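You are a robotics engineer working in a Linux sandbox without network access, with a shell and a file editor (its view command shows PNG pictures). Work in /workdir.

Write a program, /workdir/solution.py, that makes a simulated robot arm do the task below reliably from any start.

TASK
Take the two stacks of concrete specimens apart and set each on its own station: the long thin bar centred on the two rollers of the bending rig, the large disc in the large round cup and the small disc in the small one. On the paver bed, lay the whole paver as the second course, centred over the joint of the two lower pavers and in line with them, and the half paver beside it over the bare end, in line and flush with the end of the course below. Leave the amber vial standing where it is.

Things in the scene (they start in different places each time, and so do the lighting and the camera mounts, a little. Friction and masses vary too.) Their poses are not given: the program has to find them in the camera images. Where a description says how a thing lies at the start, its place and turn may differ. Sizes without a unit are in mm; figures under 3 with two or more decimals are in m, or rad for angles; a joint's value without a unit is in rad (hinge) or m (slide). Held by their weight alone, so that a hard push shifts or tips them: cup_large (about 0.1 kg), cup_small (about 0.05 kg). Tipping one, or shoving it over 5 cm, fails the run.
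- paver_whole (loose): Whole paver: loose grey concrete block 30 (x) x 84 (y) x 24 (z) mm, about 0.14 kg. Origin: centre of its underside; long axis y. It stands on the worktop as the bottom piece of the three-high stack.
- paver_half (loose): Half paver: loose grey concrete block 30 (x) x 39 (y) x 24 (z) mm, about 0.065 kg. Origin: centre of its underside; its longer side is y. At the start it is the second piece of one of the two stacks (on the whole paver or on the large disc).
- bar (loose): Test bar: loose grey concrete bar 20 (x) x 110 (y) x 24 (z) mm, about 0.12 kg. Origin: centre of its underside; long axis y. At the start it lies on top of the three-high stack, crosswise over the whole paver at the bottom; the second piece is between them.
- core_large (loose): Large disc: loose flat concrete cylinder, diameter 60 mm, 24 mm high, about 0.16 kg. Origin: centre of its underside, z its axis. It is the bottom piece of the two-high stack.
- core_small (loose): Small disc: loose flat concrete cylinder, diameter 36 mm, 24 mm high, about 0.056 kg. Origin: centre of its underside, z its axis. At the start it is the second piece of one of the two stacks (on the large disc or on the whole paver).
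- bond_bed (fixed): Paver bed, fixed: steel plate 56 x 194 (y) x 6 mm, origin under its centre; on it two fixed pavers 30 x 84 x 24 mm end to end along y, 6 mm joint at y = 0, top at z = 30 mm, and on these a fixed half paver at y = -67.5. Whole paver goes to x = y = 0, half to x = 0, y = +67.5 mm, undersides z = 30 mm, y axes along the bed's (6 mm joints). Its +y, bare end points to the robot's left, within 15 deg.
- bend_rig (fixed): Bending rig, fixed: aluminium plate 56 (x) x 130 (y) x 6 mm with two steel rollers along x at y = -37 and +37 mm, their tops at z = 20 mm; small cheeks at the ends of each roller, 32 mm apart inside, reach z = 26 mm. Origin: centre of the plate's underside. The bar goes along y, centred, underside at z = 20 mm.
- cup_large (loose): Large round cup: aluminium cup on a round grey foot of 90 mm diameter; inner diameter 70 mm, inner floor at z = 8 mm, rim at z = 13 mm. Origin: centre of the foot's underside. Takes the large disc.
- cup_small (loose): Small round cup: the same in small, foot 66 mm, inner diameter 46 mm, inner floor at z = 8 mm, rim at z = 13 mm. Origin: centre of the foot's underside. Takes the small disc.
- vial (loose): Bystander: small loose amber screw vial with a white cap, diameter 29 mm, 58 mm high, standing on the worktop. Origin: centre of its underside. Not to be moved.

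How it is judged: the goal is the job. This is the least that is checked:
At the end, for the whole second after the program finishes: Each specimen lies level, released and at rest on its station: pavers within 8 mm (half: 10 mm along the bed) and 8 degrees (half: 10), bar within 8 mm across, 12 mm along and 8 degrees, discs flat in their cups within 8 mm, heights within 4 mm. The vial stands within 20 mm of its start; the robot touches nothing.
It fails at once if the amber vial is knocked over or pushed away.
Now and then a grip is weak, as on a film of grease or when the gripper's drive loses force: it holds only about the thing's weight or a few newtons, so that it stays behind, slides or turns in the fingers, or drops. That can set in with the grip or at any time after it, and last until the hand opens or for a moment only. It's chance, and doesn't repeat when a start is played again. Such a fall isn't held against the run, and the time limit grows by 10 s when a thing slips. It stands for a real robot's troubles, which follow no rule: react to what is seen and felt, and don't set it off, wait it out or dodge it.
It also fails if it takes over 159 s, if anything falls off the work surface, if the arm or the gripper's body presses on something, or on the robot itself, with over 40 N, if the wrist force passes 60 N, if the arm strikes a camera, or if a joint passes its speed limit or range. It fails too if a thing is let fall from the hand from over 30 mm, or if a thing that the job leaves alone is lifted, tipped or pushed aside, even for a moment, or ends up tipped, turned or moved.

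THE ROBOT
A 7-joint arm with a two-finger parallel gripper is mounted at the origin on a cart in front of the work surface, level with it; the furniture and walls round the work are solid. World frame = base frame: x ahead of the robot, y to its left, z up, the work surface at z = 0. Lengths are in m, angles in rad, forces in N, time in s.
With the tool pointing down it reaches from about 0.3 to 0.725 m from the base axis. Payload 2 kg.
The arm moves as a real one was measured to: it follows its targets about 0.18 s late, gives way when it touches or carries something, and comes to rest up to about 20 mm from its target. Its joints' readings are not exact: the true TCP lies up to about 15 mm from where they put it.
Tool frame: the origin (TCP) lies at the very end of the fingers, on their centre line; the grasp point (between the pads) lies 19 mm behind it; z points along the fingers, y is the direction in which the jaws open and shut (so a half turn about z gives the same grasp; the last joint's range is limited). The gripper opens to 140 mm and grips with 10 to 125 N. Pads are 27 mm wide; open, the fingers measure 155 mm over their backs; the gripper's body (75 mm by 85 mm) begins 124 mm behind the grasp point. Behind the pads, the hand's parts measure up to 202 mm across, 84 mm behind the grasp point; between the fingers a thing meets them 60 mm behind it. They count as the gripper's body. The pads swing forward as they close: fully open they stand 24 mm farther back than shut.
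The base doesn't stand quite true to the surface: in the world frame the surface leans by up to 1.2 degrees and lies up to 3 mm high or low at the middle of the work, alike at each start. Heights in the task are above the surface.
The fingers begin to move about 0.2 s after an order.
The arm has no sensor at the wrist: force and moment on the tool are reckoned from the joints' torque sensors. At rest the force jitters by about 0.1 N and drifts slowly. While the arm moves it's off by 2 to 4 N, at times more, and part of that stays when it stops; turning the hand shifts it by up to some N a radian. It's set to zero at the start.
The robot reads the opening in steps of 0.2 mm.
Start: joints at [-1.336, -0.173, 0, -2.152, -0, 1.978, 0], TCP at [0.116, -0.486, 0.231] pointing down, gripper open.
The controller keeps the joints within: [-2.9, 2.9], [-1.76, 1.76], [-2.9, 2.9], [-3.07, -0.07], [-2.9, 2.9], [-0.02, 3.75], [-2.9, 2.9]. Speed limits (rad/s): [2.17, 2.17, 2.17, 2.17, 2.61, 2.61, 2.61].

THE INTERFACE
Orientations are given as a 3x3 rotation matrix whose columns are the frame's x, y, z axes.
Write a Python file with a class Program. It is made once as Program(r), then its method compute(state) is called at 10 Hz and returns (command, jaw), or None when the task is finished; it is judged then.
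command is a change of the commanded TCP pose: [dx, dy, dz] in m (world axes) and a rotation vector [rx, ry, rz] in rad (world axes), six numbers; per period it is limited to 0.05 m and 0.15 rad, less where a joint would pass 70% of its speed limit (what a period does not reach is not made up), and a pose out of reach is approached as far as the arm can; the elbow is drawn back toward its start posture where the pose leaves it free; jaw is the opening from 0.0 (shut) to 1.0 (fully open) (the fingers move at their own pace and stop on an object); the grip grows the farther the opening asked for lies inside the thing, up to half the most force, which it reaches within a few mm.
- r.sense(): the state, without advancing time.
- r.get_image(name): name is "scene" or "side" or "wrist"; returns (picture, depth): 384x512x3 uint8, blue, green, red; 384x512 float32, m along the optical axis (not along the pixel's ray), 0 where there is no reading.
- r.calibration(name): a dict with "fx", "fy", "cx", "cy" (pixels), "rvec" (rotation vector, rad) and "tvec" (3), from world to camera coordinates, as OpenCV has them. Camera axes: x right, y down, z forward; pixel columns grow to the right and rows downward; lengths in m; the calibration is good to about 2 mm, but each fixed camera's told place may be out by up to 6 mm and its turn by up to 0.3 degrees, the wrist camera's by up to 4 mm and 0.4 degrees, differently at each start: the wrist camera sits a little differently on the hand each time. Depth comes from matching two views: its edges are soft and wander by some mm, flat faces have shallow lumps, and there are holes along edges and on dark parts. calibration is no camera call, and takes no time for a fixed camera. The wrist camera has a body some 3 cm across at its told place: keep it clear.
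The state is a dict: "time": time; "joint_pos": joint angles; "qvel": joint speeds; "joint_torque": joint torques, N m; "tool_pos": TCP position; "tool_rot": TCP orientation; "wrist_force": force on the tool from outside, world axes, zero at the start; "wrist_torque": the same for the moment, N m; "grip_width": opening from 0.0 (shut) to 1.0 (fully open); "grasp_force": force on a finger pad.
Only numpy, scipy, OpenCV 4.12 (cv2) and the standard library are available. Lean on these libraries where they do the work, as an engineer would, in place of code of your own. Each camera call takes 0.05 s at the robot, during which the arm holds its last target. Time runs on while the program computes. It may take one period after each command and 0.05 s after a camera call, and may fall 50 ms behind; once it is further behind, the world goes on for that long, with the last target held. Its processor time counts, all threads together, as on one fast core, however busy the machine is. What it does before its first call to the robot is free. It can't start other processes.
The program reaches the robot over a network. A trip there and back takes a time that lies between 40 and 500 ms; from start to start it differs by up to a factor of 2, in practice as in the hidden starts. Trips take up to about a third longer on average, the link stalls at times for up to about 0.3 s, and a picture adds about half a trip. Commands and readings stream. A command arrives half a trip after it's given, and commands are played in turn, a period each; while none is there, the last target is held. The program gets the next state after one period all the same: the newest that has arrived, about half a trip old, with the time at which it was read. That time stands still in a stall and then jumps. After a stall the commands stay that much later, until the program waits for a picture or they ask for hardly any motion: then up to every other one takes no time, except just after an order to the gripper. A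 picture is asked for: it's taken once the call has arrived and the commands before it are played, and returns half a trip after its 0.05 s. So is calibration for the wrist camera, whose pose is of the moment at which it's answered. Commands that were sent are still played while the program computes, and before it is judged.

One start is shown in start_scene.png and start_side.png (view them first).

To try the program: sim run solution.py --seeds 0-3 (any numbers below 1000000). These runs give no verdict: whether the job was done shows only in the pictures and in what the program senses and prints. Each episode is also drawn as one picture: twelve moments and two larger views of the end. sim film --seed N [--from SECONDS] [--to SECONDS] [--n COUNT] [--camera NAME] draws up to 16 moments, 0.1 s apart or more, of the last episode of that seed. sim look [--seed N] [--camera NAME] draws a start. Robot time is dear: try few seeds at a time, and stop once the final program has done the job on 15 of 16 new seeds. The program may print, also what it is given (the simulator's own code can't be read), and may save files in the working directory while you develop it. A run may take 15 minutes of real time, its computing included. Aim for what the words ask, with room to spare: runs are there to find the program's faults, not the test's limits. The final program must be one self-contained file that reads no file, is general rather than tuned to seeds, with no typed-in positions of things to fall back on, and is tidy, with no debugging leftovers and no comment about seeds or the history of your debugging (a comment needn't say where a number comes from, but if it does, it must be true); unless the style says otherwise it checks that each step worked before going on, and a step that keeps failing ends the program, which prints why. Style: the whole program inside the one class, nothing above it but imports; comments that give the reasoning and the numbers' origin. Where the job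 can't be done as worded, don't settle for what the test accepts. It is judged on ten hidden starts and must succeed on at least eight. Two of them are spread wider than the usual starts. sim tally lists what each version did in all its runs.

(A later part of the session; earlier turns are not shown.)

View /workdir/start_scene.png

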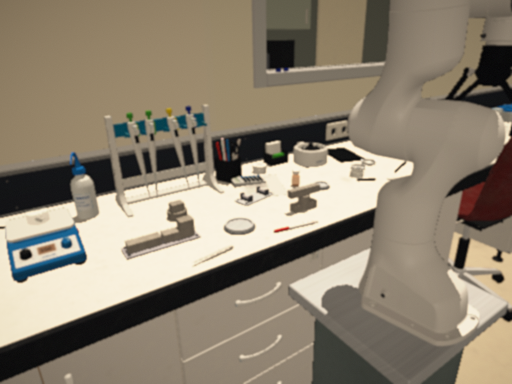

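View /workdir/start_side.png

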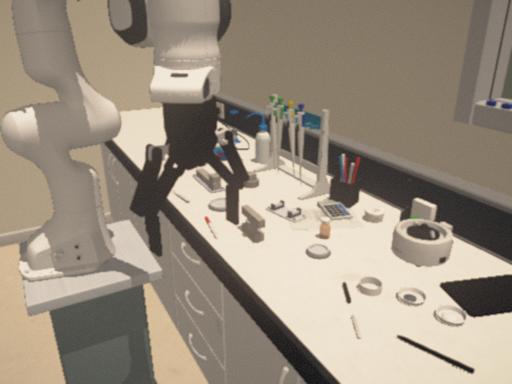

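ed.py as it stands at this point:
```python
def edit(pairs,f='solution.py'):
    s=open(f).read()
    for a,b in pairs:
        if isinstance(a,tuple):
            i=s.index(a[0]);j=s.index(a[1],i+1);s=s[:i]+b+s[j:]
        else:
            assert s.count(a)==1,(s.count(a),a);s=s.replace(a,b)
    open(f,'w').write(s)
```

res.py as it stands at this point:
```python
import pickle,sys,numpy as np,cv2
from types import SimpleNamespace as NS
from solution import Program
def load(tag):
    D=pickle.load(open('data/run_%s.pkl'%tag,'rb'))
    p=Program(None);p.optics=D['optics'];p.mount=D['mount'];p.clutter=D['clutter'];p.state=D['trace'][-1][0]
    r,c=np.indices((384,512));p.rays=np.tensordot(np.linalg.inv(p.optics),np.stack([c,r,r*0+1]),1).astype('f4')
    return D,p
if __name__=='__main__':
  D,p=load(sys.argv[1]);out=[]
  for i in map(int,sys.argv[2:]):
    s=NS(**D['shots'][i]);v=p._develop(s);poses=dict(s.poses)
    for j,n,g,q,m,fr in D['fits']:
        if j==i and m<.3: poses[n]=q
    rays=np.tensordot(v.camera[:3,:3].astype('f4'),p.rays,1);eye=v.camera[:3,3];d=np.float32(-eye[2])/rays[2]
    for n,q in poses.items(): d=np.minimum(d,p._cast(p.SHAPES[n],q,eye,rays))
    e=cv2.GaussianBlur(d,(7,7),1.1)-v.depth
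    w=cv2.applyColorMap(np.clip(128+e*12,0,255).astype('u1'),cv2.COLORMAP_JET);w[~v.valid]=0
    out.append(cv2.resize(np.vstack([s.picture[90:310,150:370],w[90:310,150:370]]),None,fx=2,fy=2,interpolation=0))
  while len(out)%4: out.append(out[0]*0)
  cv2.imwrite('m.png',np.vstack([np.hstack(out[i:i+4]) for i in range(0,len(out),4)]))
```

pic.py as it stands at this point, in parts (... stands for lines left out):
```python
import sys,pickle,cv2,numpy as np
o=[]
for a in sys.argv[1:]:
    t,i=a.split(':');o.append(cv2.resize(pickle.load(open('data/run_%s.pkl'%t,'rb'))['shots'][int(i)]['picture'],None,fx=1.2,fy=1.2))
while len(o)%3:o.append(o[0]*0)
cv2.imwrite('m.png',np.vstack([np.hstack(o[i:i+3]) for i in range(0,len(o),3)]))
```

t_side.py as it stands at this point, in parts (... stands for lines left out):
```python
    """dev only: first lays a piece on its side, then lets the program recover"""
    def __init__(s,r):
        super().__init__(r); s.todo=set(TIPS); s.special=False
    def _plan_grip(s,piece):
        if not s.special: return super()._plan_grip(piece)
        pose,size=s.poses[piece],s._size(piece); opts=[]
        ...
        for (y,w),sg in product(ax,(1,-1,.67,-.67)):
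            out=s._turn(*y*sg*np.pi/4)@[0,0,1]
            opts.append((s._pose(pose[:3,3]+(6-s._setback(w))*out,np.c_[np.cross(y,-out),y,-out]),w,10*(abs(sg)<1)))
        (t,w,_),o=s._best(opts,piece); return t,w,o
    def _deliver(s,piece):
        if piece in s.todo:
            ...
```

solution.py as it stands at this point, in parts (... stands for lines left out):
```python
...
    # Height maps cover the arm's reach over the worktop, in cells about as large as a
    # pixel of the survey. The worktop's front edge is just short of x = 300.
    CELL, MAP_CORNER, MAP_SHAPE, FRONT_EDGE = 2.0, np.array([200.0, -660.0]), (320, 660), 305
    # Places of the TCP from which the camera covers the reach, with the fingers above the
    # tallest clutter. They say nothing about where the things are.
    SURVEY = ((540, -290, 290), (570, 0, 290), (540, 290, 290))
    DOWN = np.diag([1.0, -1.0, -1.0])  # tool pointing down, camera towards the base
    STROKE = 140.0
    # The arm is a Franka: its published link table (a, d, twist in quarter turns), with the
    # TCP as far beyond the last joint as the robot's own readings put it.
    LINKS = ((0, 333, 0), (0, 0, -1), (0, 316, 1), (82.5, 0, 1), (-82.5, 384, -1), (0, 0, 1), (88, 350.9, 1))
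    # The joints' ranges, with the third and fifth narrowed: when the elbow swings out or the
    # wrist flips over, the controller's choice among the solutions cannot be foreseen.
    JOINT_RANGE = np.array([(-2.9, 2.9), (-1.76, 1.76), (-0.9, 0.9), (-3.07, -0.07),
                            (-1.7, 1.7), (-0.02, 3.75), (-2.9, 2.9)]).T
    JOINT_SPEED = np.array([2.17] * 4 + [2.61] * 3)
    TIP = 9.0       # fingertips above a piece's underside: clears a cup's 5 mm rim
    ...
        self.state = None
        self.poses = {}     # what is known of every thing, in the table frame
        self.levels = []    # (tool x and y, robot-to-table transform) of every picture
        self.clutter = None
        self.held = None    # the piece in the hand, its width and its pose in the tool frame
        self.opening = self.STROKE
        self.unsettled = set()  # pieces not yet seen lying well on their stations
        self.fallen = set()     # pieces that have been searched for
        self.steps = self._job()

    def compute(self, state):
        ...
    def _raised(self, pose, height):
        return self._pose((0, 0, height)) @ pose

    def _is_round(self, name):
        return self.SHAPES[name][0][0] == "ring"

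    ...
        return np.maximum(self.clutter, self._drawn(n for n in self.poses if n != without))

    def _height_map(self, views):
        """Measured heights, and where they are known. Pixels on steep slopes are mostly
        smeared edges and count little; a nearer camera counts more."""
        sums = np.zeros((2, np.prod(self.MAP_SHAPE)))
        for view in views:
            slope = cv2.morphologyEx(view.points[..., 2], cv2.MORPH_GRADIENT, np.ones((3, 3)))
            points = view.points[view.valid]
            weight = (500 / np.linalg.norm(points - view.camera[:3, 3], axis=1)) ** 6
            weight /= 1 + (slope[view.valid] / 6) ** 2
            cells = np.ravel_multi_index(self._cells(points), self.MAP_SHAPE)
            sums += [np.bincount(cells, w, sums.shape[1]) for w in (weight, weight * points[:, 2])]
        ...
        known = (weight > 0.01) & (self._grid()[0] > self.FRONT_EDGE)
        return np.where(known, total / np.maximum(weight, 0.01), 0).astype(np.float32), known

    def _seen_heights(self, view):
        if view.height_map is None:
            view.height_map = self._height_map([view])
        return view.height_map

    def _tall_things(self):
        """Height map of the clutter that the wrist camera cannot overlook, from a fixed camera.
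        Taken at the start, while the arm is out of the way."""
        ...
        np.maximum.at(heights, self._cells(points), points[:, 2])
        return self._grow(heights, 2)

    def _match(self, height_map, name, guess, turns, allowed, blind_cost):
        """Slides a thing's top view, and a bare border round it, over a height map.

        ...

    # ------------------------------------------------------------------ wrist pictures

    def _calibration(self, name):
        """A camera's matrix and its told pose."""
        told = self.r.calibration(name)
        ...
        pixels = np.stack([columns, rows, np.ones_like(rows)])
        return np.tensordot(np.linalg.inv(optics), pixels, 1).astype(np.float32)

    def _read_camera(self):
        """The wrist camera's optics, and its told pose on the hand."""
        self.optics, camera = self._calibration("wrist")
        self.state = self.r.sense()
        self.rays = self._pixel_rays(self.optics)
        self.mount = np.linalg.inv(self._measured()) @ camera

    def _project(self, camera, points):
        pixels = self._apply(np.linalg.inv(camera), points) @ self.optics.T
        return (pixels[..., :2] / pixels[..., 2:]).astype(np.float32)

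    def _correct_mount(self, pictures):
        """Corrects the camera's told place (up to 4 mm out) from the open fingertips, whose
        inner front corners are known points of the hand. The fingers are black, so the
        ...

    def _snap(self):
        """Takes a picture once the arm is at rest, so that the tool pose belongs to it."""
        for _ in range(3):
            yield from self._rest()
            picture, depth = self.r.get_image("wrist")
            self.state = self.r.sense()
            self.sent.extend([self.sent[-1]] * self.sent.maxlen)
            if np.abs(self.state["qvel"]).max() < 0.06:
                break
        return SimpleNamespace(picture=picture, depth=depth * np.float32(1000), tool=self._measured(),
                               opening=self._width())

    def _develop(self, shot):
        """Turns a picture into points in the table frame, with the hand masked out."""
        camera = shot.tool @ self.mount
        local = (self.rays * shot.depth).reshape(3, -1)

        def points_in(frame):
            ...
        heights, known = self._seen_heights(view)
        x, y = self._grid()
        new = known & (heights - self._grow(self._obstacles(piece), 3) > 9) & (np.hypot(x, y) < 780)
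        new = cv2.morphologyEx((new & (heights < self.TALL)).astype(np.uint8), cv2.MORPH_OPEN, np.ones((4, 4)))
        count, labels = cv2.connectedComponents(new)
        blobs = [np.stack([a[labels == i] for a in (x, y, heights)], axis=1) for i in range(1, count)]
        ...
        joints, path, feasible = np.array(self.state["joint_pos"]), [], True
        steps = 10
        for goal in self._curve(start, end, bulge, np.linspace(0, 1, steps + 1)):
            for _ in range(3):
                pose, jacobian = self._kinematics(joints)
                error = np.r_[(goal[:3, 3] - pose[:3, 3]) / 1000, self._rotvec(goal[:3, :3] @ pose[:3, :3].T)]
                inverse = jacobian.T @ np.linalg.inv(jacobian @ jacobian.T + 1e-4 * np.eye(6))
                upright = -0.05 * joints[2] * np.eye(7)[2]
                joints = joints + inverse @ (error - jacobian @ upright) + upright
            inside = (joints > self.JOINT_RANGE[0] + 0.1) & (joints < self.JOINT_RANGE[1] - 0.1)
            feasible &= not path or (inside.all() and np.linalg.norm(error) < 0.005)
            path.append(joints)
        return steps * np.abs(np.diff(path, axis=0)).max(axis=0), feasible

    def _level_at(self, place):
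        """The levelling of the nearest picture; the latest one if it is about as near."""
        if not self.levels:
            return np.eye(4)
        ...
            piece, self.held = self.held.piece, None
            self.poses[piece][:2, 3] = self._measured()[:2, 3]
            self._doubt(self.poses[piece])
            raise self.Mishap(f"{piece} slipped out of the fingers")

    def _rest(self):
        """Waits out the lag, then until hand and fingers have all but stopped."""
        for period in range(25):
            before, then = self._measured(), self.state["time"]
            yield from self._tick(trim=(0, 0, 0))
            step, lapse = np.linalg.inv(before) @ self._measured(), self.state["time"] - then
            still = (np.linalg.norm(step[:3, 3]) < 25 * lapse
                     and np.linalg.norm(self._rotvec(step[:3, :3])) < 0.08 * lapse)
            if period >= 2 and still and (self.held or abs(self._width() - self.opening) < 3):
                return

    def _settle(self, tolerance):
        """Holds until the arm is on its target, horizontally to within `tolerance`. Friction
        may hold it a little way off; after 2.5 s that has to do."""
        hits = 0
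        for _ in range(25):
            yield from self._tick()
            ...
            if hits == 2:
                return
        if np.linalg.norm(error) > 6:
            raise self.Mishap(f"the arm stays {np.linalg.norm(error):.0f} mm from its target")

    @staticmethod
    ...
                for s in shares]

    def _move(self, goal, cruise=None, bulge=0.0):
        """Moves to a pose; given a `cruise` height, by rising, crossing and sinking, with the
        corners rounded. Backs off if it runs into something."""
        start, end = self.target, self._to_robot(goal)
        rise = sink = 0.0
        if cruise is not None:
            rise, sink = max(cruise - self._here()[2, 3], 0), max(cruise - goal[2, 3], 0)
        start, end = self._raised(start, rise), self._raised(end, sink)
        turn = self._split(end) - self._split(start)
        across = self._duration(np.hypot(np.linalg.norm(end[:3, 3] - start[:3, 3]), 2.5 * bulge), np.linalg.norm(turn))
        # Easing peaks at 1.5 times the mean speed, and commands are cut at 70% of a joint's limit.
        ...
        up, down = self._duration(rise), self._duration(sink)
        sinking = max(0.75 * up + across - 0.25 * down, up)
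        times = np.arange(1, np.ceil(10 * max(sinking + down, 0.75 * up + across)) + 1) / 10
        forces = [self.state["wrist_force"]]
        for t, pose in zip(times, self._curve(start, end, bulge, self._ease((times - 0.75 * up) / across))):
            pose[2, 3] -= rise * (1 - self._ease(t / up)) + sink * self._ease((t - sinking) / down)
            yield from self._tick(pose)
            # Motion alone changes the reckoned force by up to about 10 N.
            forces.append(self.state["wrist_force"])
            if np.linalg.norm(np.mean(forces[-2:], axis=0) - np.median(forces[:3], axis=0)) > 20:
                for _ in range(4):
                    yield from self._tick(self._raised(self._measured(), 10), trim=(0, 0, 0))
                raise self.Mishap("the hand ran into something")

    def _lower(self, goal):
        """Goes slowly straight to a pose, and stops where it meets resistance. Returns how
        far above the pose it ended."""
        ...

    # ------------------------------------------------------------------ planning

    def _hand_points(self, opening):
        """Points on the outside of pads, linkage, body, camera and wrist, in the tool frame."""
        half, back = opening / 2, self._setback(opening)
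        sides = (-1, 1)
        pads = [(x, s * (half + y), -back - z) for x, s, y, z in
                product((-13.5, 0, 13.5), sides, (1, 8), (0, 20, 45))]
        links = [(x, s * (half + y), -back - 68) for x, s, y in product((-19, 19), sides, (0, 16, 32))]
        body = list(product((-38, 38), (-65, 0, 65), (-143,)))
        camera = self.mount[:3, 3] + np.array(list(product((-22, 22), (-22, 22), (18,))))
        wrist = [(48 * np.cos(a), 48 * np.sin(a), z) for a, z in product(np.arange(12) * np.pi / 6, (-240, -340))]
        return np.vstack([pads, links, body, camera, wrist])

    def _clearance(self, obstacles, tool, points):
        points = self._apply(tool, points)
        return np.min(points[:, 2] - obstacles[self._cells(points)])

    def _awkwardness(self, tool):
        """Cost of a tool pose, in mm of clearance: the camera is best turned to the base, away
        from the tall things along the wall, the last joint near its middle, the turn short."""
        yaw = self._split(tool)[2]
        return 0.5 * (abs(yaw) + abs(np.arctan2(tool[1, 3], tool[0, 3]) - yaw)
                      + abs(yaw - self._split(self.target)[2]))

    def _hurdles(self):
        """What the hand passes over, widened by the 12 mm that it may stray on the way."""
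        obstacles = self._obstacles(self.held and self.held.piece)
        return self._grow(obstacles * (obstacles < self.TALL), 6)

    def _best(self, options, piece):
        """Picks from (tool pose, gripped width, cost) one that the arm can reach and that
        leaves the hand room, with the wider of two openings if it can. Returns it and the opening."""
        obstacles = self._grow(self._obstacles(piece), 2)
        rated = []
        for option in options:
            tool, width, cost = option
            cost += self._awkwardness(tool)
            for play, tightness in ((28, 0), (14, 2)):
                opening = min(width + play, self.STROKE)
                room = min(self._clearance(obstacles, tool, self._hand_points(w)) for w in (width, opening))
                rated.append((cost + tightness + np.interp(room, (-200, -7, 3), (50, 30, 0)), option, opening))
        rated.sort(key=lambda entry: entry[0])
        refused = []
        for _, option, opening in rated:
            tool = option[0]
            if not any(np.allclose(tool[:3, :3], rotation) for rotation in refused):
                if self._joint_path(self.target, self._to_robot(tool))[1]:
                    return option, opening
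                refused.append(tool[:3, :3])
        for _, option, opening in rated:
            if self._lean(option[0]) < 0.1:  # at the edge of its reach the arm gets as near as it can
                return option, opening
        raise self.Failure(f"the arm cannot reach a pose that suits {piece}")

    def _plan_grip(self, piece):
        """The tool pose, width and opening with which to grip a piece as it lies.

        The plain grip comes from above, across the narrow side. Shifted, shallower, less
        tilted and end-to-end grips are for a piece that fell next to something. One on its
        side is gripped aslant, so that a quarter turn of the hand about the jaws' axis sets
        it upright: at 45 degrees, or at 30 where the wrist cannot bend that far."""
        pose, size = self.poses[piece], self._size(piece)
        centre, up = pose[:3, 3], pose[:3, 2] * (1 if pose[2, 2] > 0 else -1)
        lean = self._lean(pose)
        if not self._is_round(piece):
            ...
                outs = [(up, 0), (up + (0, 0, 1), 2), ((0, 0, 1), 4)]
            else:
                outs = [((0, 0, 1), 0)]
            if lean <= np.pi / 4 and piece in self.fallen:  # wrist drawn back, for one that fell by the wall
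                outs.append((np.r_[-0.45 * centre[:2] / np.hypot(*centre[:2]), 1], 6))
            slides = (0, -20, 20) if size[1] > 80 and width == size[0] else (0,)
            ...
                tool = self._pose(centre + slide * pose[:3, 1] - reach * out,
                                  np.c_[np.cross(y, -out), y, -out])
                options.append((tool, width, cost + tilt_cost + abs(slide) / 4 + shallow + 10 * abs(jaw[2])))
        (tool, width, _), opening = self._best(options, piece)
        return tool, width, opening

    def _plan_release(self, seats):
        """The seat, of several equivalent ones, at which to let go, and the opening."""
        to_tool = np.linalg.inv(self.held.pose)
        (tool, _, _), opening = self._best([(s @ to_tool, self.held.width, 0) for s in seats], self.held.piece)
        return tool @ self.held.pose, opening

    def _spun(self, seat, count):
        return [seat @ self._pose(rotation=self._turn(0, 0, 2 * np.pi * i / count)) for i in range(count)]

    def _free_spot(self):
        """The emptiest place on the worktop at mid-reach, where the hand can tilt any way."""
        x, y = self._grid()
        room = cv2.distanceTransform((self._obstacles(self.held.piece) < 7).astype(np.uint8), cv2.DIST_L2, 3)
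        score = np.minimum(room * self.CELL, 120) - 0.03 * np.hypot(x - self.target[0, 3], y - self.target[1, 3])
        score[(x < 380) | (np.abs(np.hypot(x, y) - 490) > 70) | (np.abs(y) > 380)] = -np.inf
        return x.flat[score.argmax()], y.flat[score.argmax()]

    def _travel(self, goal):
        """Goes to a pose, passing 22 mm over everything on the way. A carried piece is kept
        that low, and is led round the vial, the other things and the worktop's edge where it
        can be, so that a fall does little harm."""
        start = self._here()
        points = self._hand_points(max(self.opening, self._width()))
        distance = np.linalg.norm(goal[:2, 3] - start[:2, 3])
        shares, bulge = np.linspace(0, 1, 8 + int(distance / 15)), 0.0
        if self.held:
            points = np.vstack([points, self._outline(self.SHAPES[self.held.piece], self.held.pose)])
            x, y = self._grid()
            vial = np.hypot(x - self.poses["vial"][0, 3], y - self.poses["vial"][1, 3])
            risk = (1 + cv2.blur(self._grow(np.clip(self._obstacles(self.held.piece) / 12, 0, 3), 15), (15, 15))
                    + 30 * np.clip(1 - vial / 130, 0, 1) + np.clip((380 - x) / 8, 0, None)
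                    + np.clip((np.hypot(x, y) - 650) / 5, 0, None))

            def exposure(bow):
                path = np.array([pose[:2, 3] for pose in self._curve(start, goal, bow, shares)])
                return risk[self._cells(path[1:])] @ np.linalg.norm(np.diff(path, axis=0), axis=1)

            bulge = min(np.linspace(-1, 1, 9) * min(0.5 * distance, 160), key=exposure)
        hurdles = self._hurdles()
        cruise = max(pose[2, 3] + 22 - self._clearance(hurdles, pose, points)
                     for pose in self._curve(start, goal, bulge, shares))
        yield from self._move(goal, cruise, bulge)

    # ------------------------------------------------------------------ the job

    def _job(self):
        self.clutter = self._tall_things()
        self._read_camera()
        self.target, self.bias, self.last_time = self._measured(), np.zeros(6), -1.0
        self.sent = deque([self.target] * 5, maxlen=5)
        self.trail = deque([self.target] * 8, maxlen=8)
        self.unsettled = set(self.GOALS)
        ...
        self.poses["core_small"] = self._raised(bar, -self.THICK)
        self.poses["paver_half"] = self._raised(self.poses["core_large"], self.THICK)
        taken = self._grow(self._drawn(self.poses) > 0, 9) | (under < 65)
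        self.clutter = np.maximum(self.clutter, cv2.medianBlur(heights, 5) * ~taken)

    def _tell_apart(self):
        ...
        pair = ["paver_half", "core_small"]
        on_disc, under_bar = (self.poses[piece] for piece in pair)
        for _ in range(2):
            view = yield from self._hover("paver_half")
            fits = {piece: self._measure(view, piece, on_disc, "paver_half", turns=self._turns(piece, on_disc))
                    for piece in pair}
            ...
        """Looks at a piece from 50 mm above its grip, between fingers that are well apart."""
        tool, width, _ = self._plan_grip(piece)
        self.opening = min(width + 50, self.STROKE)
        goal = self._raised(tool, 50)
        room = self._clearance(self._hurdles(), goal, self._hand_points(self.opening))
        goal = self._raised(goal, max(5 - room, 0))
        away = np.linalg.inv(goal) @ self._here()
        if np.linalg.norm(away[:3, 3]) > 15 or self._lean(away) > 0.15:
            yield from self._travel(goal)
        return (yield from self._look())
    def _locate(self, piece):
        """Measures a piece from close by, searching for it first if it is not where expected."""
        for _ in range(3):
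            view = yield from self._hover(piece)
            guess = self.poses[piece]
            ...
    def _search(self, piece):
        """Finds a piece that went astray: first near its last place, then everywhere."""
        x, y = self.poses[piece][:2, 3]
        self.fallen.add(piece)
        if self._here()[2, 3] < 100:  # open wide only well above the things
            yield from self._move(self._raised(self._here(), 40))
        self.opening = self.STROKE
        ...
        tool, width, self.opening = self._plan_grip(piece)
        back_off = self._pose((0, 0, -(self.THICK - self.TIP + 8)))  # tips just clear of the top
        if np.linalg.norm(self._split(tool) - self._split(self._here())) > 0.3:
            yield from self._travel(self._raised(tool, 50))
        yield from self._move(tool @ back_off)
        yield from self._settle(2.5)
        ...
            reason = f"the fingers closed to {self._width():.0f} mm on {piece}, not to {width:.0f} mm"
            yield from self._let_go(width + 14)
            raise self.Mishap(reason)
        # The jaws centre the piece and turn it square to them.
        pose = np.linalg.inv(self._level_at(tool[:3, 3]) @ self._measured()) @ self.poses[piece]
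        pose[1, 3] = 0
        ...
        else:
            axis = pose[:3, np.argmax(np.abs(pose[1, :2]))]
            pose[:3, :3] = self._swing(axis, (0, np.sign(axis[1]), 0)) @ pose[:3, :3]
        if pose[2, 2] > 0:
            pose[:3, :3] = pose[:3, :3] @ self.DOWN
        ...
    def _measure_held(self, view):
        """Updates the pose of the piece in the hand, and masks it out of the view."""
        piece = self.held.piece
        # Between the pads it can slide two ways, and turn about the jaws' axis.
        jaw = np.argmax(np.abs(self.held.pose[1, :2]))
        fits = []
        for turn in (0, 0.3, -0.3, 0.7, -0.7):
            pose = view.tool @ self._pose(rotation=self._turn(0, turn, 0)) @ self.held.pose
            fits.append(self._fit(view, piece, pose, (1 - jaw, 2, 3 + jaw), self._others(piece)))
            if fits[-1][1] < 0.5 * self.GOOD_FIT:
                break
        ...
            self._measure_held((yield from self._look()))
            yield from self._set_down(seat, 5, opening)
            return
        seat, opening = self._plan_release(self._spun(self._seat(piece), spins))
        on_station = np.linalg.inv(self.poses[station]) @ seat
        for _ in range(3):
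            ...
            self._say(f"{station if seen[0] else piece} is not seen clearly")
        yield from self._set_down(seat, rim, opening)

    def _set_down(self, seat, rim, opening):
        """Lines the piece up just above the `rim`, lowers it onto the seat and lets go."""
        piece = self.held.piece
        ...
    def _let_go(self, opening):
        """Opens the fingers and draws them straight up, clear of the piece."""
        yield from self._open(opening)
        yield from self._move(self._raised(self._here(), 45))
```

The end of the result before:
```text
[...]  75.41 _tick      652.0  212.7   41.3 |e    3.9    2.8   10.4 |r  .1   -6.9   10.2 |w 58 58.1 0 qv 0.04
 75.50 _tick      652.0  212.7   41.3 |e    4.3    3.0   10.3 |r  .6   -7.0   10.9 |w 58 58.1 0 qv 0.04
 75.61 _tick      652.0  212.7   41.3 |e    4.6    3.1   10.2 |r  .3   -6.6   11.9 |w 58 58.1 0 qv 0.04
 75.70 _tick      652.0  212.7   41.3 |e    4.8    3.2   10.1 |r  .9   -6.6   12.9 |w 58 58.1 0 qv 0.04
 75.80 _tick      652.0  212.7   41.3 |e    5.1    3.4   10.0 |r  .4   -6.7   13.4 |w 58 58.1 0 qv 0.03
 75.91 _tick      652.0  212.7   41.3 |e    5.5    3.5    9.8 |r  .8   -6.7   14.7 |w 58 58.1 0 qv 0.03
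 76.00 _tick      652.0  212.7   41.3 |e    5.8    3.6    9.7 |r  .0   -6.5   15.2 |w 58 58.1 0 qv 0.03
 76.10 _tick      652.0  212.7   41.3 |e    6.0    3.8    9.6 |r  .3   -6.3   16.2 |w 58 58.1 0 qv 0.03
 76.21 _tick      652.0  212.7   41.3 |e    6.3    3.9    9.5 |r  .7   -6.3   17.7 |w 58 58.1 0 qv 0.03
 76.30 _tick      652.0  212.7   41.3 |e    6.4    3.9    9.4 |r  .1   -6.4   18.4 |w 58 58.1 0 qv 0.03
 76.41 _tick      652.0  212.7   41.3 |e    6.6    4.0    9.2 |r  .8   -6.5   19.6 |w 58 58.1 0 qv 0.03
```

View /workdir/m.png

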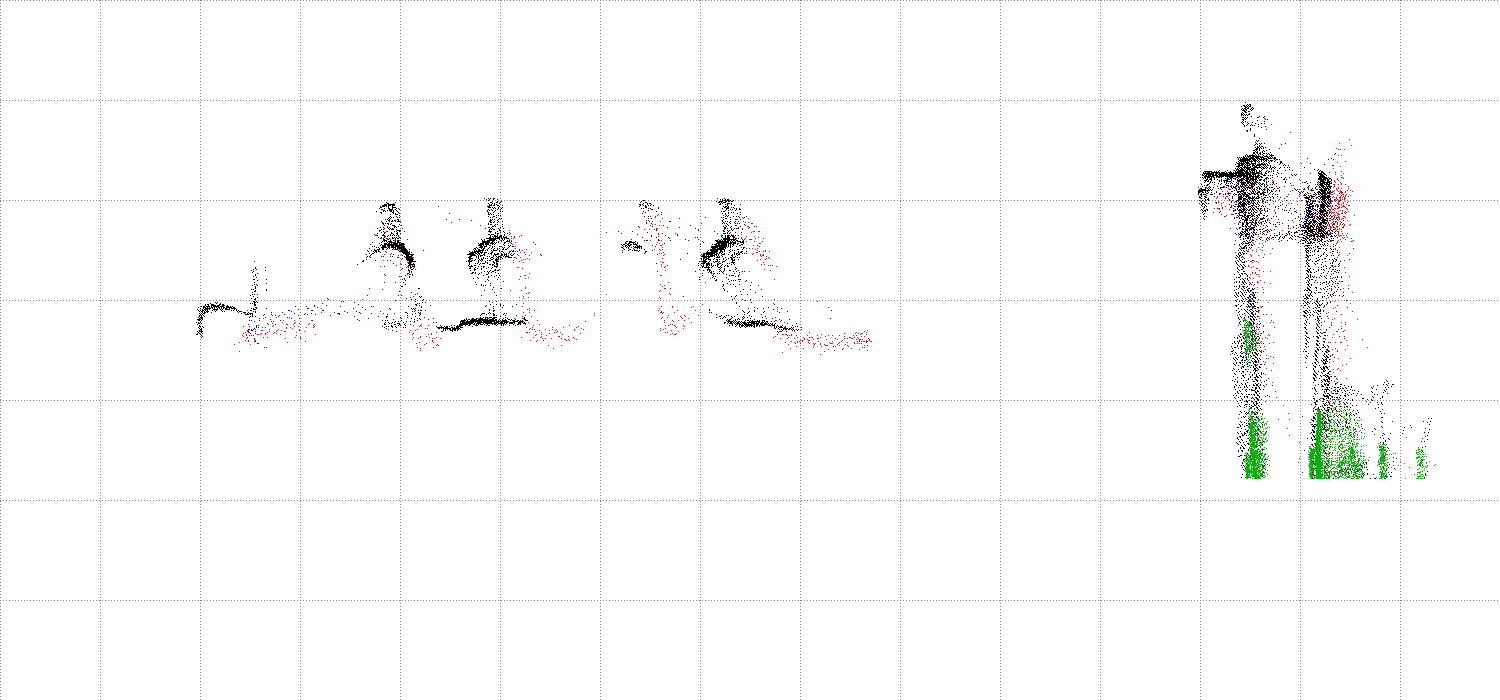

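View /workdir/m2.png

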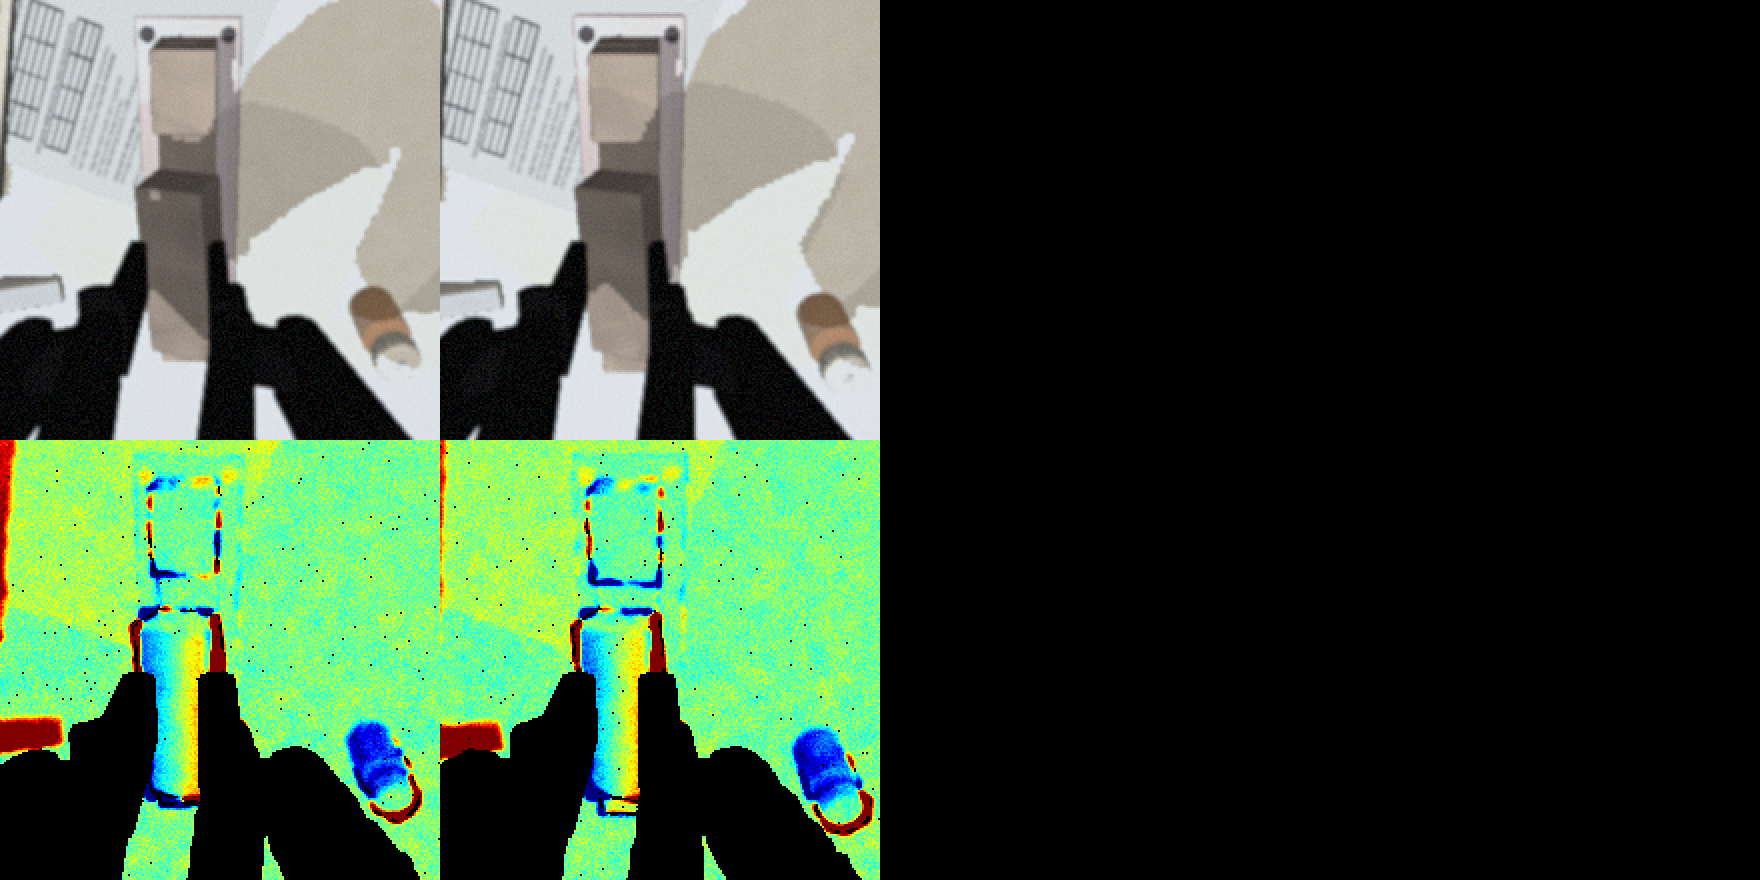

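```bash
cd /workdir; python3 - <<'E'
import pickle,numpy as np
for t in('17598','14919','252618','19806','13611'):
    tr=pickle.load(open('data/run_%s.pkl'%t,'rb'))['trace'];F=np.array([x[0]['wrist_force'] for x in tr]);b=F[0].copy();d=[]
    for f in F: d.append(np.linalg.norm(f-b));b+=.07*(f-b)
    d=np.array(d);m=np.minimum(d[1:],d[:-1]);a=np.linalg.norm(F,axis=1);a=np.minimum(a[1:],a[:-1])
    print(t,[(round(tr[i][0]['time'],1),round(float(m[i]),1)) for i in np.argsort(-m)[:5]],'abs %.1f'%a.max())
E
python3 - <<'E'
from ed import edit
edit([
(('    def _tall_things','    def _match(self'),''),
(('    def _calibration','    def _project'),'''    def _read_camera(self):
        """The wrist camera's optics, and its told pose on the hand."""
        told = self.r.calibration("wrist")
        self.state = self.r.sense()
        self.optics = np.array([[told["fx"], 0, told["cx"]], [0, told["fy"], told["cy"]], [0, 0, 1]])
        rows, columns = np.indices((384, 512))
        pixels = np.stack([columns, rows, np.ones_like(rows)])
        self.rays = np.tensordot(np.linalg.inv(self.optics), pixels, 1).astype(np.float32)
        to_camera = self._pose(1000 * np.ravel(told["tvec"]), self._turn(*np.ravel(told["rvec"])))
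        self.mount = np.linalg.inv(to_camera @ self._measured())

'''),
('''        self.clutter = self._tall_things()
''',''),
('''        self.clutter = None
''','''        self.clutter = None  # height map of the low things that are no part of the job
        self.tall = np.empty((0, 3))  # points on the tall ones
'''),
('SURVEY = ((540, -290, 290), (570, 0, 290), (540, 290, 290))','SURVEY = ((540, -300, 290), (570, -100, 290), (570, 100, 290), (540, 300, 290))'),
('''with the fingers above the
    # tallest clutter. They say''','''with the fingers well above the
    # work. They say'''),
('''            points = view.points[view.valid]
            weight = (500''','''            low = view.valid & (view.points[..., 2] < self.TALL)
            points = view.points[low]
            weight = (500'''),
('slope[view.valid] / 6','slope[low] / 6'),
('"""Measured heights, and where','"""Measured heights of low things, and where'),
('''they are known. Pixels on steep slopes are mostly
        smeared edges and count little; a nearer camera counts more."""''','''they are known. Pixels on steep slopes are
        mostly smeared edges and count little; a nearer camera counts more."""'''),
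('(new & (heights < self.TALL)).astype','new.astype'),
('''    def _seen_heights''','''    def _tall_points(self, views):
        """Points on the tall clutter along the wall, thinned to one in 8 mm. Smeared edges and
        lone points are dropped. The fingers hide parts of it, so what is seen is taken to go
        on for 40 mm either way along the wall; that also keeps the hand out of its gaps."""
        sharp = [cv2.morphologyEx(view.depth, cv2.MORPH_GRADIENT, np.ones((3, 3))) < 20 for view in views]
        points = np.vstack([view.points[view.valid & mask] for view, mask in zip(views, sharp)])
        points = points[(points[:, 2] > self.TALL) & (points[:, 0] > self.FRONT_EDGE) & (points[:, 0] < 850)]
        cells, counts = np.unique(np.rint(points / 8), axis=0, return_counts=True)
        cells = np.vstack([cells[counts >= 6] + (0, step, 0) for step in range(-5, 6)])
        return 8 * np.unique(cells[cells[:, 1] % 2 == 0], axis=0)

    def _seen_heights'''),
('''        self.clutter = np.maximum(self.clutter, cv2.medianBlur(heights, 5) * ~taken)''','''        self.clutter = np.maximum(cv2.medianBlur(heights, 5) * ~taken, 0)
        self.tall = self._tall_points(views)'''),
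(('    def _hand_points','    def _awkwardness'),'''    def _hand_points(self, opening):
        """Points on the outside of pads, linkage, body and camera, in the tool frame."""
        half, back = opening / 2, self._setback(opening)
        sides = (-1, 1)
        pads = [(x, s * (half + y), -back - z) for x, s, y, z in
                product((-13.5, 0, 13.5), sides, (1, 8), (0, 20, 45))]
        links = [(x, s * (half + y), -back - 68) for x, s, y in product((-19, 19), sides, (0, 16, 32))]
        body = list(product((-42, 42), (-65, 0, 65), (-143, -180, -244)))
        camera = self.mount[:3, 3] + np.array(list(product((-22, 22), (-22, 22), (18,))))
        return np.vstack([pads, links, body, camera])

    def _clearance(self, obstacles, tool, points):
        """Least height of the hand's points over a height map."""
        points = self._apply(tool, points)
        return np.min(points[:, 2] - obstacles[self._cells(points)])

    def _elbow_room(self, tool, opening):
        """Least distance from hand and wrist to the tall clutter; negative if they overlap."""
        points = self._apply(np.linalg.inv(tool), self.tall)
        points = points[np.hypot(points[:, 0], points[:, 1]) < 160]
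        moving = [("box", (0, 0, -95), (40, opening + 66, 60)), ("ring", self.mount[:3, 3], (40, 0, 40))]
        room = np.inf
        for kind, centre, size in self.WRIST + moving:
            at = np.abs(points - centre)
            beyond = at - np.divide(size, 2)
            if kind == "ring":
                beyond[:, :2] = np.hypot(at[:, :1], at[:, 1:2]) - size[0] / 2
            room = np.min(beyond.max(axis=1), initial=room)
        return room

'''),
('''    STROKE = 140.0
''','''    STROKE = 140.0
    # Upper linkage, gripper body, flange, wrist and the lug on the last link, in the tool
    # frame, as measured in the fixed cameras' depth pictures.
    WRIST = [("box", (0, 0, -151), (40, 130, 54)), ("ring", (0, 0, -193), (84, 0, 102)),
             ("ring", (0, 0, -280), (88, 0, 72)), ("ring", (0, 0, -360), (110, 0, 100)),
             ("ring", (30, 30, -262), (60, 0, 36)), ("ring", (60, 34, -262), (40, 0, 36)),
             ("ring", (34, 60, -262), (40, 0, 36))]
'''),
('''        obstacles = self._obstacles(self.held and self.held.piece)
        return self._grow(obstacles * (obstacles < self.TALL), 6)''','''        return self._grow(self._obstacles(self.held and self.held.piece), 6)'''),
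(('    def _best','    def _plan_grip'),'''    def _best(self, options, piece):
        """Picks from (tool pose, gripped width, cost) one that the arm can reach and that
        leaves the hand room, with the wider of two openings if it can. Returns pose, width and
        opening. Lack of room only adds cost, so the search stops at the first dearer option."""
        obstacles = self._grow(self._obstacles(piece), 2)
        rated = [(cost + tightness + self._awkwardness(tool), tool, width, min(width + play, self.STROKE))
                 for tool, width, cost in options for play, tightness in ((28, 0), (14, 2))]
        best, least, by_rotation = None, np.inf, {}
        for cost, tool, width, opening in sorted(rated, key=lambda entry: entry[0]):
            if cost >= least:
                break
            room = min(self._clearance(obstacles, tool, self._hand_points(w)) for w in (width, opening))
            cost += np.interp(room, (-100, -7, 3), (80, 30, 0))
            if cost >= least:
                continue
            key = tool[:3, :3].tobytes()
            if key not in by_rotation:
                # The hand comes and goes along its axis, so it needs room all along that line.
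                room = min(self._elbow_room(self._backed(tool, back), width + 50) for back in (0, 25, 50, 75))
                by_rotation[key] = np.interp(room, (-40, 0, 8, 18), (100, 40, 12, 0))
                # An upright hand at the edge of its reach still gets near; a tilted one goes astray.
                if cost + by_rotation[key] < least and not self._joint_path(self.target, self._to_robot(tool))[1]:
                    by_rotation[key] += 30 if self._lean(tool) < 0.1 else np.inf
            if cost + by_rotation[key] < least:
                best, least = (tool, width, opening), cost + by_rotation[key]
        if best is None:
            raise self.Failure(f"the arm cannot reach a pose that suits {piece}")
        return best

'''),
('''    def _is_round''','''    def _backed(self, tool, height):
        """A tool pose raised by a height: along its own axis, unless that is very slanted."""
        axis = tool[:3, 2] if self._lean(tool) < 0.45 else np.array([0, 0, 1])
        return self._pose(height * axis / axis[2]) @ tool

    def _is_round'''),
(('        The plain grip comes','        pose, size = self.poses[piece]'),'''        The plain grip comes from above, across the narrow side; by the wall the wrist leans
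        back from the tall clutter. Shifted, shallower and end-to-end grips are for a piece that
        fell next to something. One on its side is gripped aslant, so that a quarter turn about
        the jaws' axis sets it upright: at 45 degrees, or 30 if the wrist cannot bend that far."""
'''),
(('            if lean <= np.pi / 4 and piece in self.fallen','            slides ='),'''            if lean <= np.pi / 4 and self._by_the_wall(pose):
                outs += [((-slope, 0, 1), 35 * slope) for slope in (0.07, 0.14, 0.21, 0.3, 0.42)]
'''),
('''        self.fallen = set()     # pieces that have been searched for
''',''),
('''        self.fallen.add(piece)
''',''),
('''        (tool, width, _), opening = self._best(options, piece)
        return tool, width, opening
''','''        return self._best(options, piece)
'''),
(('    def _plan_release','    def _spun'),'''    def _plan_release(self, seats):
        """The seat, of several equivalent ones, at which to let go, and the opening. By the
        wall a piece may be set down on one edge, rolled up to 9 degrees; it then drops flat."""
        to_tool, half_width = np.linalg.inv(self.held.pose), self._size(self.held.piece)[0] / 2
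        rolls = np.linspace(-0.16, 0.16, 7) if self._by_the_wall(seats[0]) else (0,)
        # The edge that touches first stays where it belongs.
        edges = [self._pose((np.sign(roll) * half_width, 0, -self.THICK / 2)) for roll in rolls]
        options = [(seat @ edge @ self._pose(rotation=self._turn(0, roll, 0)) @ np.linalg.inv(edge) @ to_tool,
                    self.held.width, 50 * abs(roll)) for seat in seats for roll, edge in zip(rolls, edges)]
        tool, _, opening = self._best(options, self.held.piece)
        return tool @ self.held.pose, opening

    def _by_the_wall(self, pose):
        """Whether the upright hand, 100 mm in radius at most, could come near tall clutter."""
        return np.any(np.linalg.norm(self.tall[:, :2] - pose[:2, 3], axis=1) < 125)

'''),
(('    def _travel','        points = self._hand'),'''    def _travel(self, goal):
        """Goes to a pose. If the direct way comes near the tall clutter, the hand leaves the
        wall and comes up to it head on, and does its turning 100 mm nearer the base."""
        cruise, bulge, room = self._route(goal)
        if room < 15:
            for end in (self._here(), goal):
                if self._by_the_wall(end):
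                    stand_off = self._pose((-100, 0, 0)) @ end
                    stand_off[2, 3] = max(end[2, 3], cruise)
                    yield from self._move(stand_off, *self._route(stand_off)[:2])
            cruise, bulge, _ = self._route(goal)
        yield from self._move(goal, cruise, bulge)

    def _route(self, goal):
        """Height and bow of a path that passes 22 mm over everything, and the room it leaves to
        the tall clutter. A carried piece is kept that low, and is led round the vial, the other
        things and the worktop's edge where it can be, so that a fall does little harm."""
        start, opening = self._here(), max(self.opening, self._width())
'''),
('points = self._hand_points(max(self.opening, self._width()))','points = self._hand_points(opening)'),
('''                    + np.clip((np.hypot(x, y) - 650) / 5, 0, None))''','''                    + np.clip((np.hypot(x, y) - 650) / 5, 0, None))
            walls = np.zeros(self.MAP_SHAPE, np.uint8)
            walls[self._cells(self.tall)] = 10
            risk += cv2.dilate(walls, np.ones((111, 111)))'''),
('''        yield from self._move(goal, cruise, bulge)

    # ------------------------------------------------------------------ the job''','''        ends = [self._backed(end, max(cruise - end[2, 3], 0)) for end in (start, goal)]
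        return cruise, bulge, min(self._elbow_room(pose, opening) for pose in self._curve(*ends, bulge, shares))

    # ------------------------------------------------------------------ the job'''),
('''by rising, crossing and sinking, with the
        corners rounded. Backs off if it runs into something."""''','''by rising, crossing and sinking, with the
        corners rounded."""'''),
('''        start, end = self._raised(start, rise), self._raised(end, sink)
''','''        lift, drop = ((self._backed(pose, height) - pose)[:3, 3] for pose, height in ((start, rise), (end, sink)))
        start, end = self._pose(lift) @ start, self._pose(drop) @ end
'''),
(('        forces = [self.state','    def _lower'),'''        for t, pose in zip(times, self._curve(start, end, bulge, self._ease((times - 0.75 * up) / across))):
            pose[:3, 3] -= lift * (1 - self._ease(t / up)) + drop * self._ease((t - sinking) / down)
            yield from self._tick(pose)

'''),
('''            raise self.Mishap(f"{piece} slipped out of the fingers")
''','''            raise self.Mishap(f"{piece} slipped out of the fingers")
        # In free motion the reckoned force keeps within 7 N of its running mean and below 15 N.
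        force = np.asarray(self.state["wrist_force"])
        pushed = np.linalg.norm(force - self.mean_force) > 11 or np.linalg.norm(force) > 24
        self.mean_force += 0.07 * (force - self.mean_force)
        self.pushes = self.pushes + 1 if pushed and any(trim) else 0
        if self.pushes == 2:
            yield from self._give_way("the hand ran into something")

    def _give_way(self, reason):
        """Returns to where the hand was still free, dropping the bias learnt in contact."""
        self.bias = self.free_bias.copy()
        retreat = self._backed(self.trail[0], 15)
        for _ in range(8):
            yield from self._tick(retreat, trim=(0, 0, 0))
        raise self.Mishap(reason)
'''),
('''            raise self.Mishap(f"the arm stays {np''','''            yield from self._give_way(f"the arm stays {np'''),
('''        return SimpleNamespace(picture=picture''','''        self.free_bias = self.bias.copy()
        return SimpleNamespace(picture=picture'''),
('''        self.target, self.bias, self.last_time = self._measured(), np.zeros(6), -1.0
''','''        self.target = self._measured()
'''),
('''        self.steps = self._job()''','''        self.bias, self.free_bias, self.last_time = np.zeros(6), np.zeros(6), -1.0
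        self.mean_force, self.pushes = np.zeros(3), 0
        self.steps = self._job()'''),
('''        goal = self._raised(tool, 50)
        room = self._clearance(self._hurdles(), goal, self._hand_points(self.opening))
        goal = self._raised(goal, max(5 - room, 0))
        away = np.linalg.inv(goal) @ self._here()
        if np.linalg.norm(away[:3, 3]) > 15 or self._lean(away) > 0.15:''','''        goal = self._backed(tool, 50)
        room = self._clearance(self._hurdles(), goal, self._hand_points(self.opening))
        goal = self._backed(goal, max(5 - room, 0))
        away = np.linalg.inv(goal) @ self._here()
        if np.linalg.norm(away[:3, 3]) > 18 or self._lean(away) > 0.25:'''),
(('        if self._here()[2, 3] < 100','            view = yield'),'''        for place in [(min(x + 40, 570), y, 150), *sorted(self.SURVEY, key=lambda p: abs(p[1] - y))]:
            yield from self._travel(self._pose(place, self.DOWN))
            self.opening = self.STROKE
'''),
('yield from self._travel(self._raised(tool, 50))','yield from self._travel(self._backed(tool, 50))'),
('self._move(self._raised(self._here(), 45))','self._move(self._backed(self._here(), 45))'),
(('        # The jaws centre the piece','        if pose[2, 2] > 0'),'''        # The jaws centre the piece, but friction may keep them from turning it square.
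        pose = np.linalg.inv(self._level_at(tool[:3, 3]) @ self._measured()) @ self.poses[piece]
        pose[1, 3] = 0
        if self._is_round(piece):  # let a disc's x axis lie along the jaws, as a block's does
            pose = pose @ self._pose(rotation=self._turn(0, 0, np.arctan2(pose[1, 1], pose[1, 0])))
'''),
('''        # Between the pads it can slide two ways, and turn about the jaws' axis.
        jaw = np.argmax(np.abs(self.held.pose[1, :2]))
''','''        # It may have slid or turned, but not along the jaws, where the pads hide its sides anyway.
        jaw = np.argmax(np.abs(self.held.pose[1, :2]))
        freedoms = [1 - jaw, 2, 3, 4] + ([] if self._is_round(piece) else [5])
'''),
('(1 - jaw, 2, 3 + jaw)','freedoms'),
(('        seat, opening = self._plan_release(self._spun(self._seat','    def _set_down'),'''        for _ in range(3):
            seat, opening = self._plan_release(self._spun(self._seat(piece), spins))
            on_station = np.linalg.inv(self.poses[station]) @ seat
            planned = self.held.pose
            yield from self._travel(self._backed(seat @ np.linalg.inv(planned), rim + 22))
            view = yield from self._look()
            seen = [self._measure_held(view), self._remeasure(view, station, without=piece)]
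            if not all(seen):
                self._say(f"{station if seen[0] else piece} is not seen clearly")
            elif np.linalg.norm(self._rotvec(planned[:3, :3] @ self.held.pose[:3, :3].T)) < 0.1:
                break  # otherwise it has turned in the fingers, and the approach is planned anew
        yield from self._set_down(self.poses[station] @ on_station, rim, opening)

'''),
])
edit([("(t,w,_),o=s._best(opts,piece); return t,w,o","return s._best(opts,piece)")],'t_side.py')
E
cat > tall.py <<'E'
from res import *
import time
np.set_printoptions(precision=1,suppress=True)
D,p=load('13611');V=[p._develop(NS(**D['shots'][i])) for i in range(3)];p.unsettled=set(p.GOALS)
t=time.process_time();p._take_stock(V);print(time.process_time()-t,p.tall.shape)
for y in range(-560,600,48):
    T=p.tall[abs(p.tall[:,1]-y)<=24];print(y,T[:,0].min(initial=999),T[:,2].max(initial=0),end=' | ')
p.target=p._pose((550,100,100),p.DOWN);p.state=dict(joint_pos=np.array([.2,0.1,0,-2.1,0,2.2,0]),grip_width=.5)
p.poses['core_small']=p._raised(p.poses['bar'],-24)
for dx in(0,-25,20):
 for n in('bar','core_small','paver_whole'):
    k=dict(p.poses)
    for m in ('bar','core_small','paver_whole'): p.poses[m]=p._pose((dx,0,0))@p.poses[m]
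    if n!='bar': del p.poses['bar']
    if n=='paver_whole': del p.poses['core_small']
    t=time.process_time();T,w,o=p._plan_grip(n);print('\n',n,T[:3,3],np.degrees(p._split(T)),w,o,[round(float(p._elbow_room(p._backed(T,b),w+50))) for b in(0,25,50,75)],'%.2f'%(time.process_time()-t),end='');p.poses=k
for tag in('13611','17598','252618'):
  D,p=load(tag);print()
  for i,s in enumerate(D['shots']):
    if s['held']:
        p.poses=s['poses'];p.held=NS(**s['held']);a=p.held.pose;ok=p._measure_held(p._develop(NS(**s)));b=p.held.pose
        print(i,p.held.piece,ok,b[:3,3]-a[:3,3],np.degrees(p._rotvec(b[:3,:3]@a[:3,:3].T)))
E
python3 tall.py
```

```text
17598 [(27.1, 11.6), (27.0, 11.2), (27.2, 10.9), (26.9, 8.9), (28.8, 8.5)] abs 22.6
14919 [(24.4, 6.9), (24.3, 6.7), (24.2, 5.7), (96.2, 5.5), (25.0, 4.5)] abs 10.5
252618 [(78.8, 5.2), (78.3, 4.6), (79.0, 3.9), (79.0, 3.9), (60.2, 3.7)] abs 4.3
19806 [(74.6, 5.2), (80.5, 4.8), (80.4, 4.5), (80.3, 4.4), (31.2, 4.3)] abs 10.1
13611 [(35.9, 24.9), (37.2, 21.7), (49.3, 20.1), (35.8, 19.1), (49.2, 16.3)] abs 27.8
1.997807207 (1246, 3)
-560 999.0 0.0 | -512 999.0 0.0 | -464 999.0 0.0 | -416 999.0 0.0 | -368 999.0 0.0 | -320 999.0 0.0 | -272 999.0 0.0 | -224 999.0 0.0 | -176 999.0 0.0 | -128 760.0 152.0 | -80 760.0 160.0 | -32 736.0 248.0 | 16 720.0 248.0 | 64 704.0 272.0 | 112 696.0 288.0 | 160 696.0 296.0 | 208 704.0 296.0 | 256 704.0 296.0 | 304 704.0 272.0 | 352 760.0 256.0 | 400 760.0 144.0 | 448 760.0 144.0 | 496 999.0 0.0 | 544 999.0 0.0 | 592 999.0 0.0 | 
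 bar [658.9 210.   57. ] [  0.  -16.7  90. ] 20.0 48.0 [19, 25, 25, 25] 0.11
 core_small [658.5 210.   32.2] [  0.   -8.  -14.9] 36.0 64.0 [21, 29, 31, 31] 0.30
 paver_whole [654.7 220.    8.6] [  0.  -11.9 -97.7] 30.0 58.0 [18, 18, 20, 19] 0.12
 bar [633.4 210.   56.9] [ 0. -8. 90.] 20.0 48.0 [25, 25, 22, 22] 0.09
 core_small [633.3 210.   32.2] [ 0. -4. -0.] 36.0 64.0 [18, 24, 37, 43] 0.24
 paver_whole [629.2 220.    8.5] [  0.   -4.  -97.5] 30.0 58.0 [30, 23, 22, 22] 0.09
 bar [682.7 210.   44.3] [  0.  -16.7   0. ] 110.0 138.0 [26, 36, 36, 38] 0.15
 core_small [678.8 210.   32.2] [  0.  -11.9 -14.7] 36.0 64.0 [20, 24, 25, 25] 0.35
 paver_whole [673.9 220.   12.5] [  0.  -16.7  82.2] 30.0 58.0 [8, 8, 13, 18] 0.16
5 paver_half True [-1.   0.  -0.7] [-0.1 -0.1  0.8]
8 bar True [-0.6  0.  -0.2] [ 1.7 -0.1  0.3]
13 core_small True [0.4 0.  0.2] [ 1.3 -0.1  0.6]
18 paver_whole True [1.6 0.  1.1] [20.1 -0.6  5.8]
19 paver_whole True [ 1.4 -0.   1.1] [20.4 -0.6  5.8]
20 paver_whole True [ 1.5 -0.   1.1] [20.2 -0.6  5.9]
21 paver_whole True [1.6 0.  1.2] [20.  -0.6  6.1]
22 paver_whole True [ 1.6 -0.   1.2] [20.3 -0.4  5.8]
23 paver_whole True [ 1.4 -0.   1.1] [20.6 -0.4  5.9]
25 paver_whole True [ 1.6  0.  -0.3] [0.2 0.3 0.1]
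28 core_large True [0.2 0.  0. ] [-0.2 -0.1  0. ]

5 core_small True [ 0.3  0.  -0.5] [-0.1  0.2 -0. ]
6 core_small True [ 1.7  0.  13.3] [-1.2  0.9  0. ]
11 bar True [-0.6  0.   2. ] [-0.1  2.8 -0.1]
13 bar True [0.1 0.  0.1] [0.  0.2 0.1]
16 paver_half True [18.2 -0.  37.3] [-3.  21.2 -4.9]
19 paver_half True [-1.2  0.  -0. ] [ 0.3 -0.3  2. ]
23 paver_whole True [ 1.5 -0.  -0.1] [ 0.1 -0.1  0.2]
26 paver_whole True [ 1.1  0.  -0.3] [-0.   0.   0.1]
32 core_large True [ 0.6  0.  -0.5] [ 0.4 -0.1  0. ]

5 core_small True [ 0.3 -0.   0.6] [ 0.  -0.5  0. ]
8 bar True [-0.5  0.  -0.5] [-0.2 -0.2  0.2]
11 paver_half True [-0.1  0.  -0.3] [-0.4  0.5 -2.8]
14 paver_whole True [-2.2  0.   0.4] [ 0.7 -0.1  0.4]
15 paver_whole True [ 0.  0. -0.] [ 0. -0.  0.]
16 paver_whole True [ 0.1 -0.   0.1] [ 0.6 -0.2 -0.3]
19 core_large True [-0.7  0.   0.9] [ 0.  -0.2 -0. ]
```

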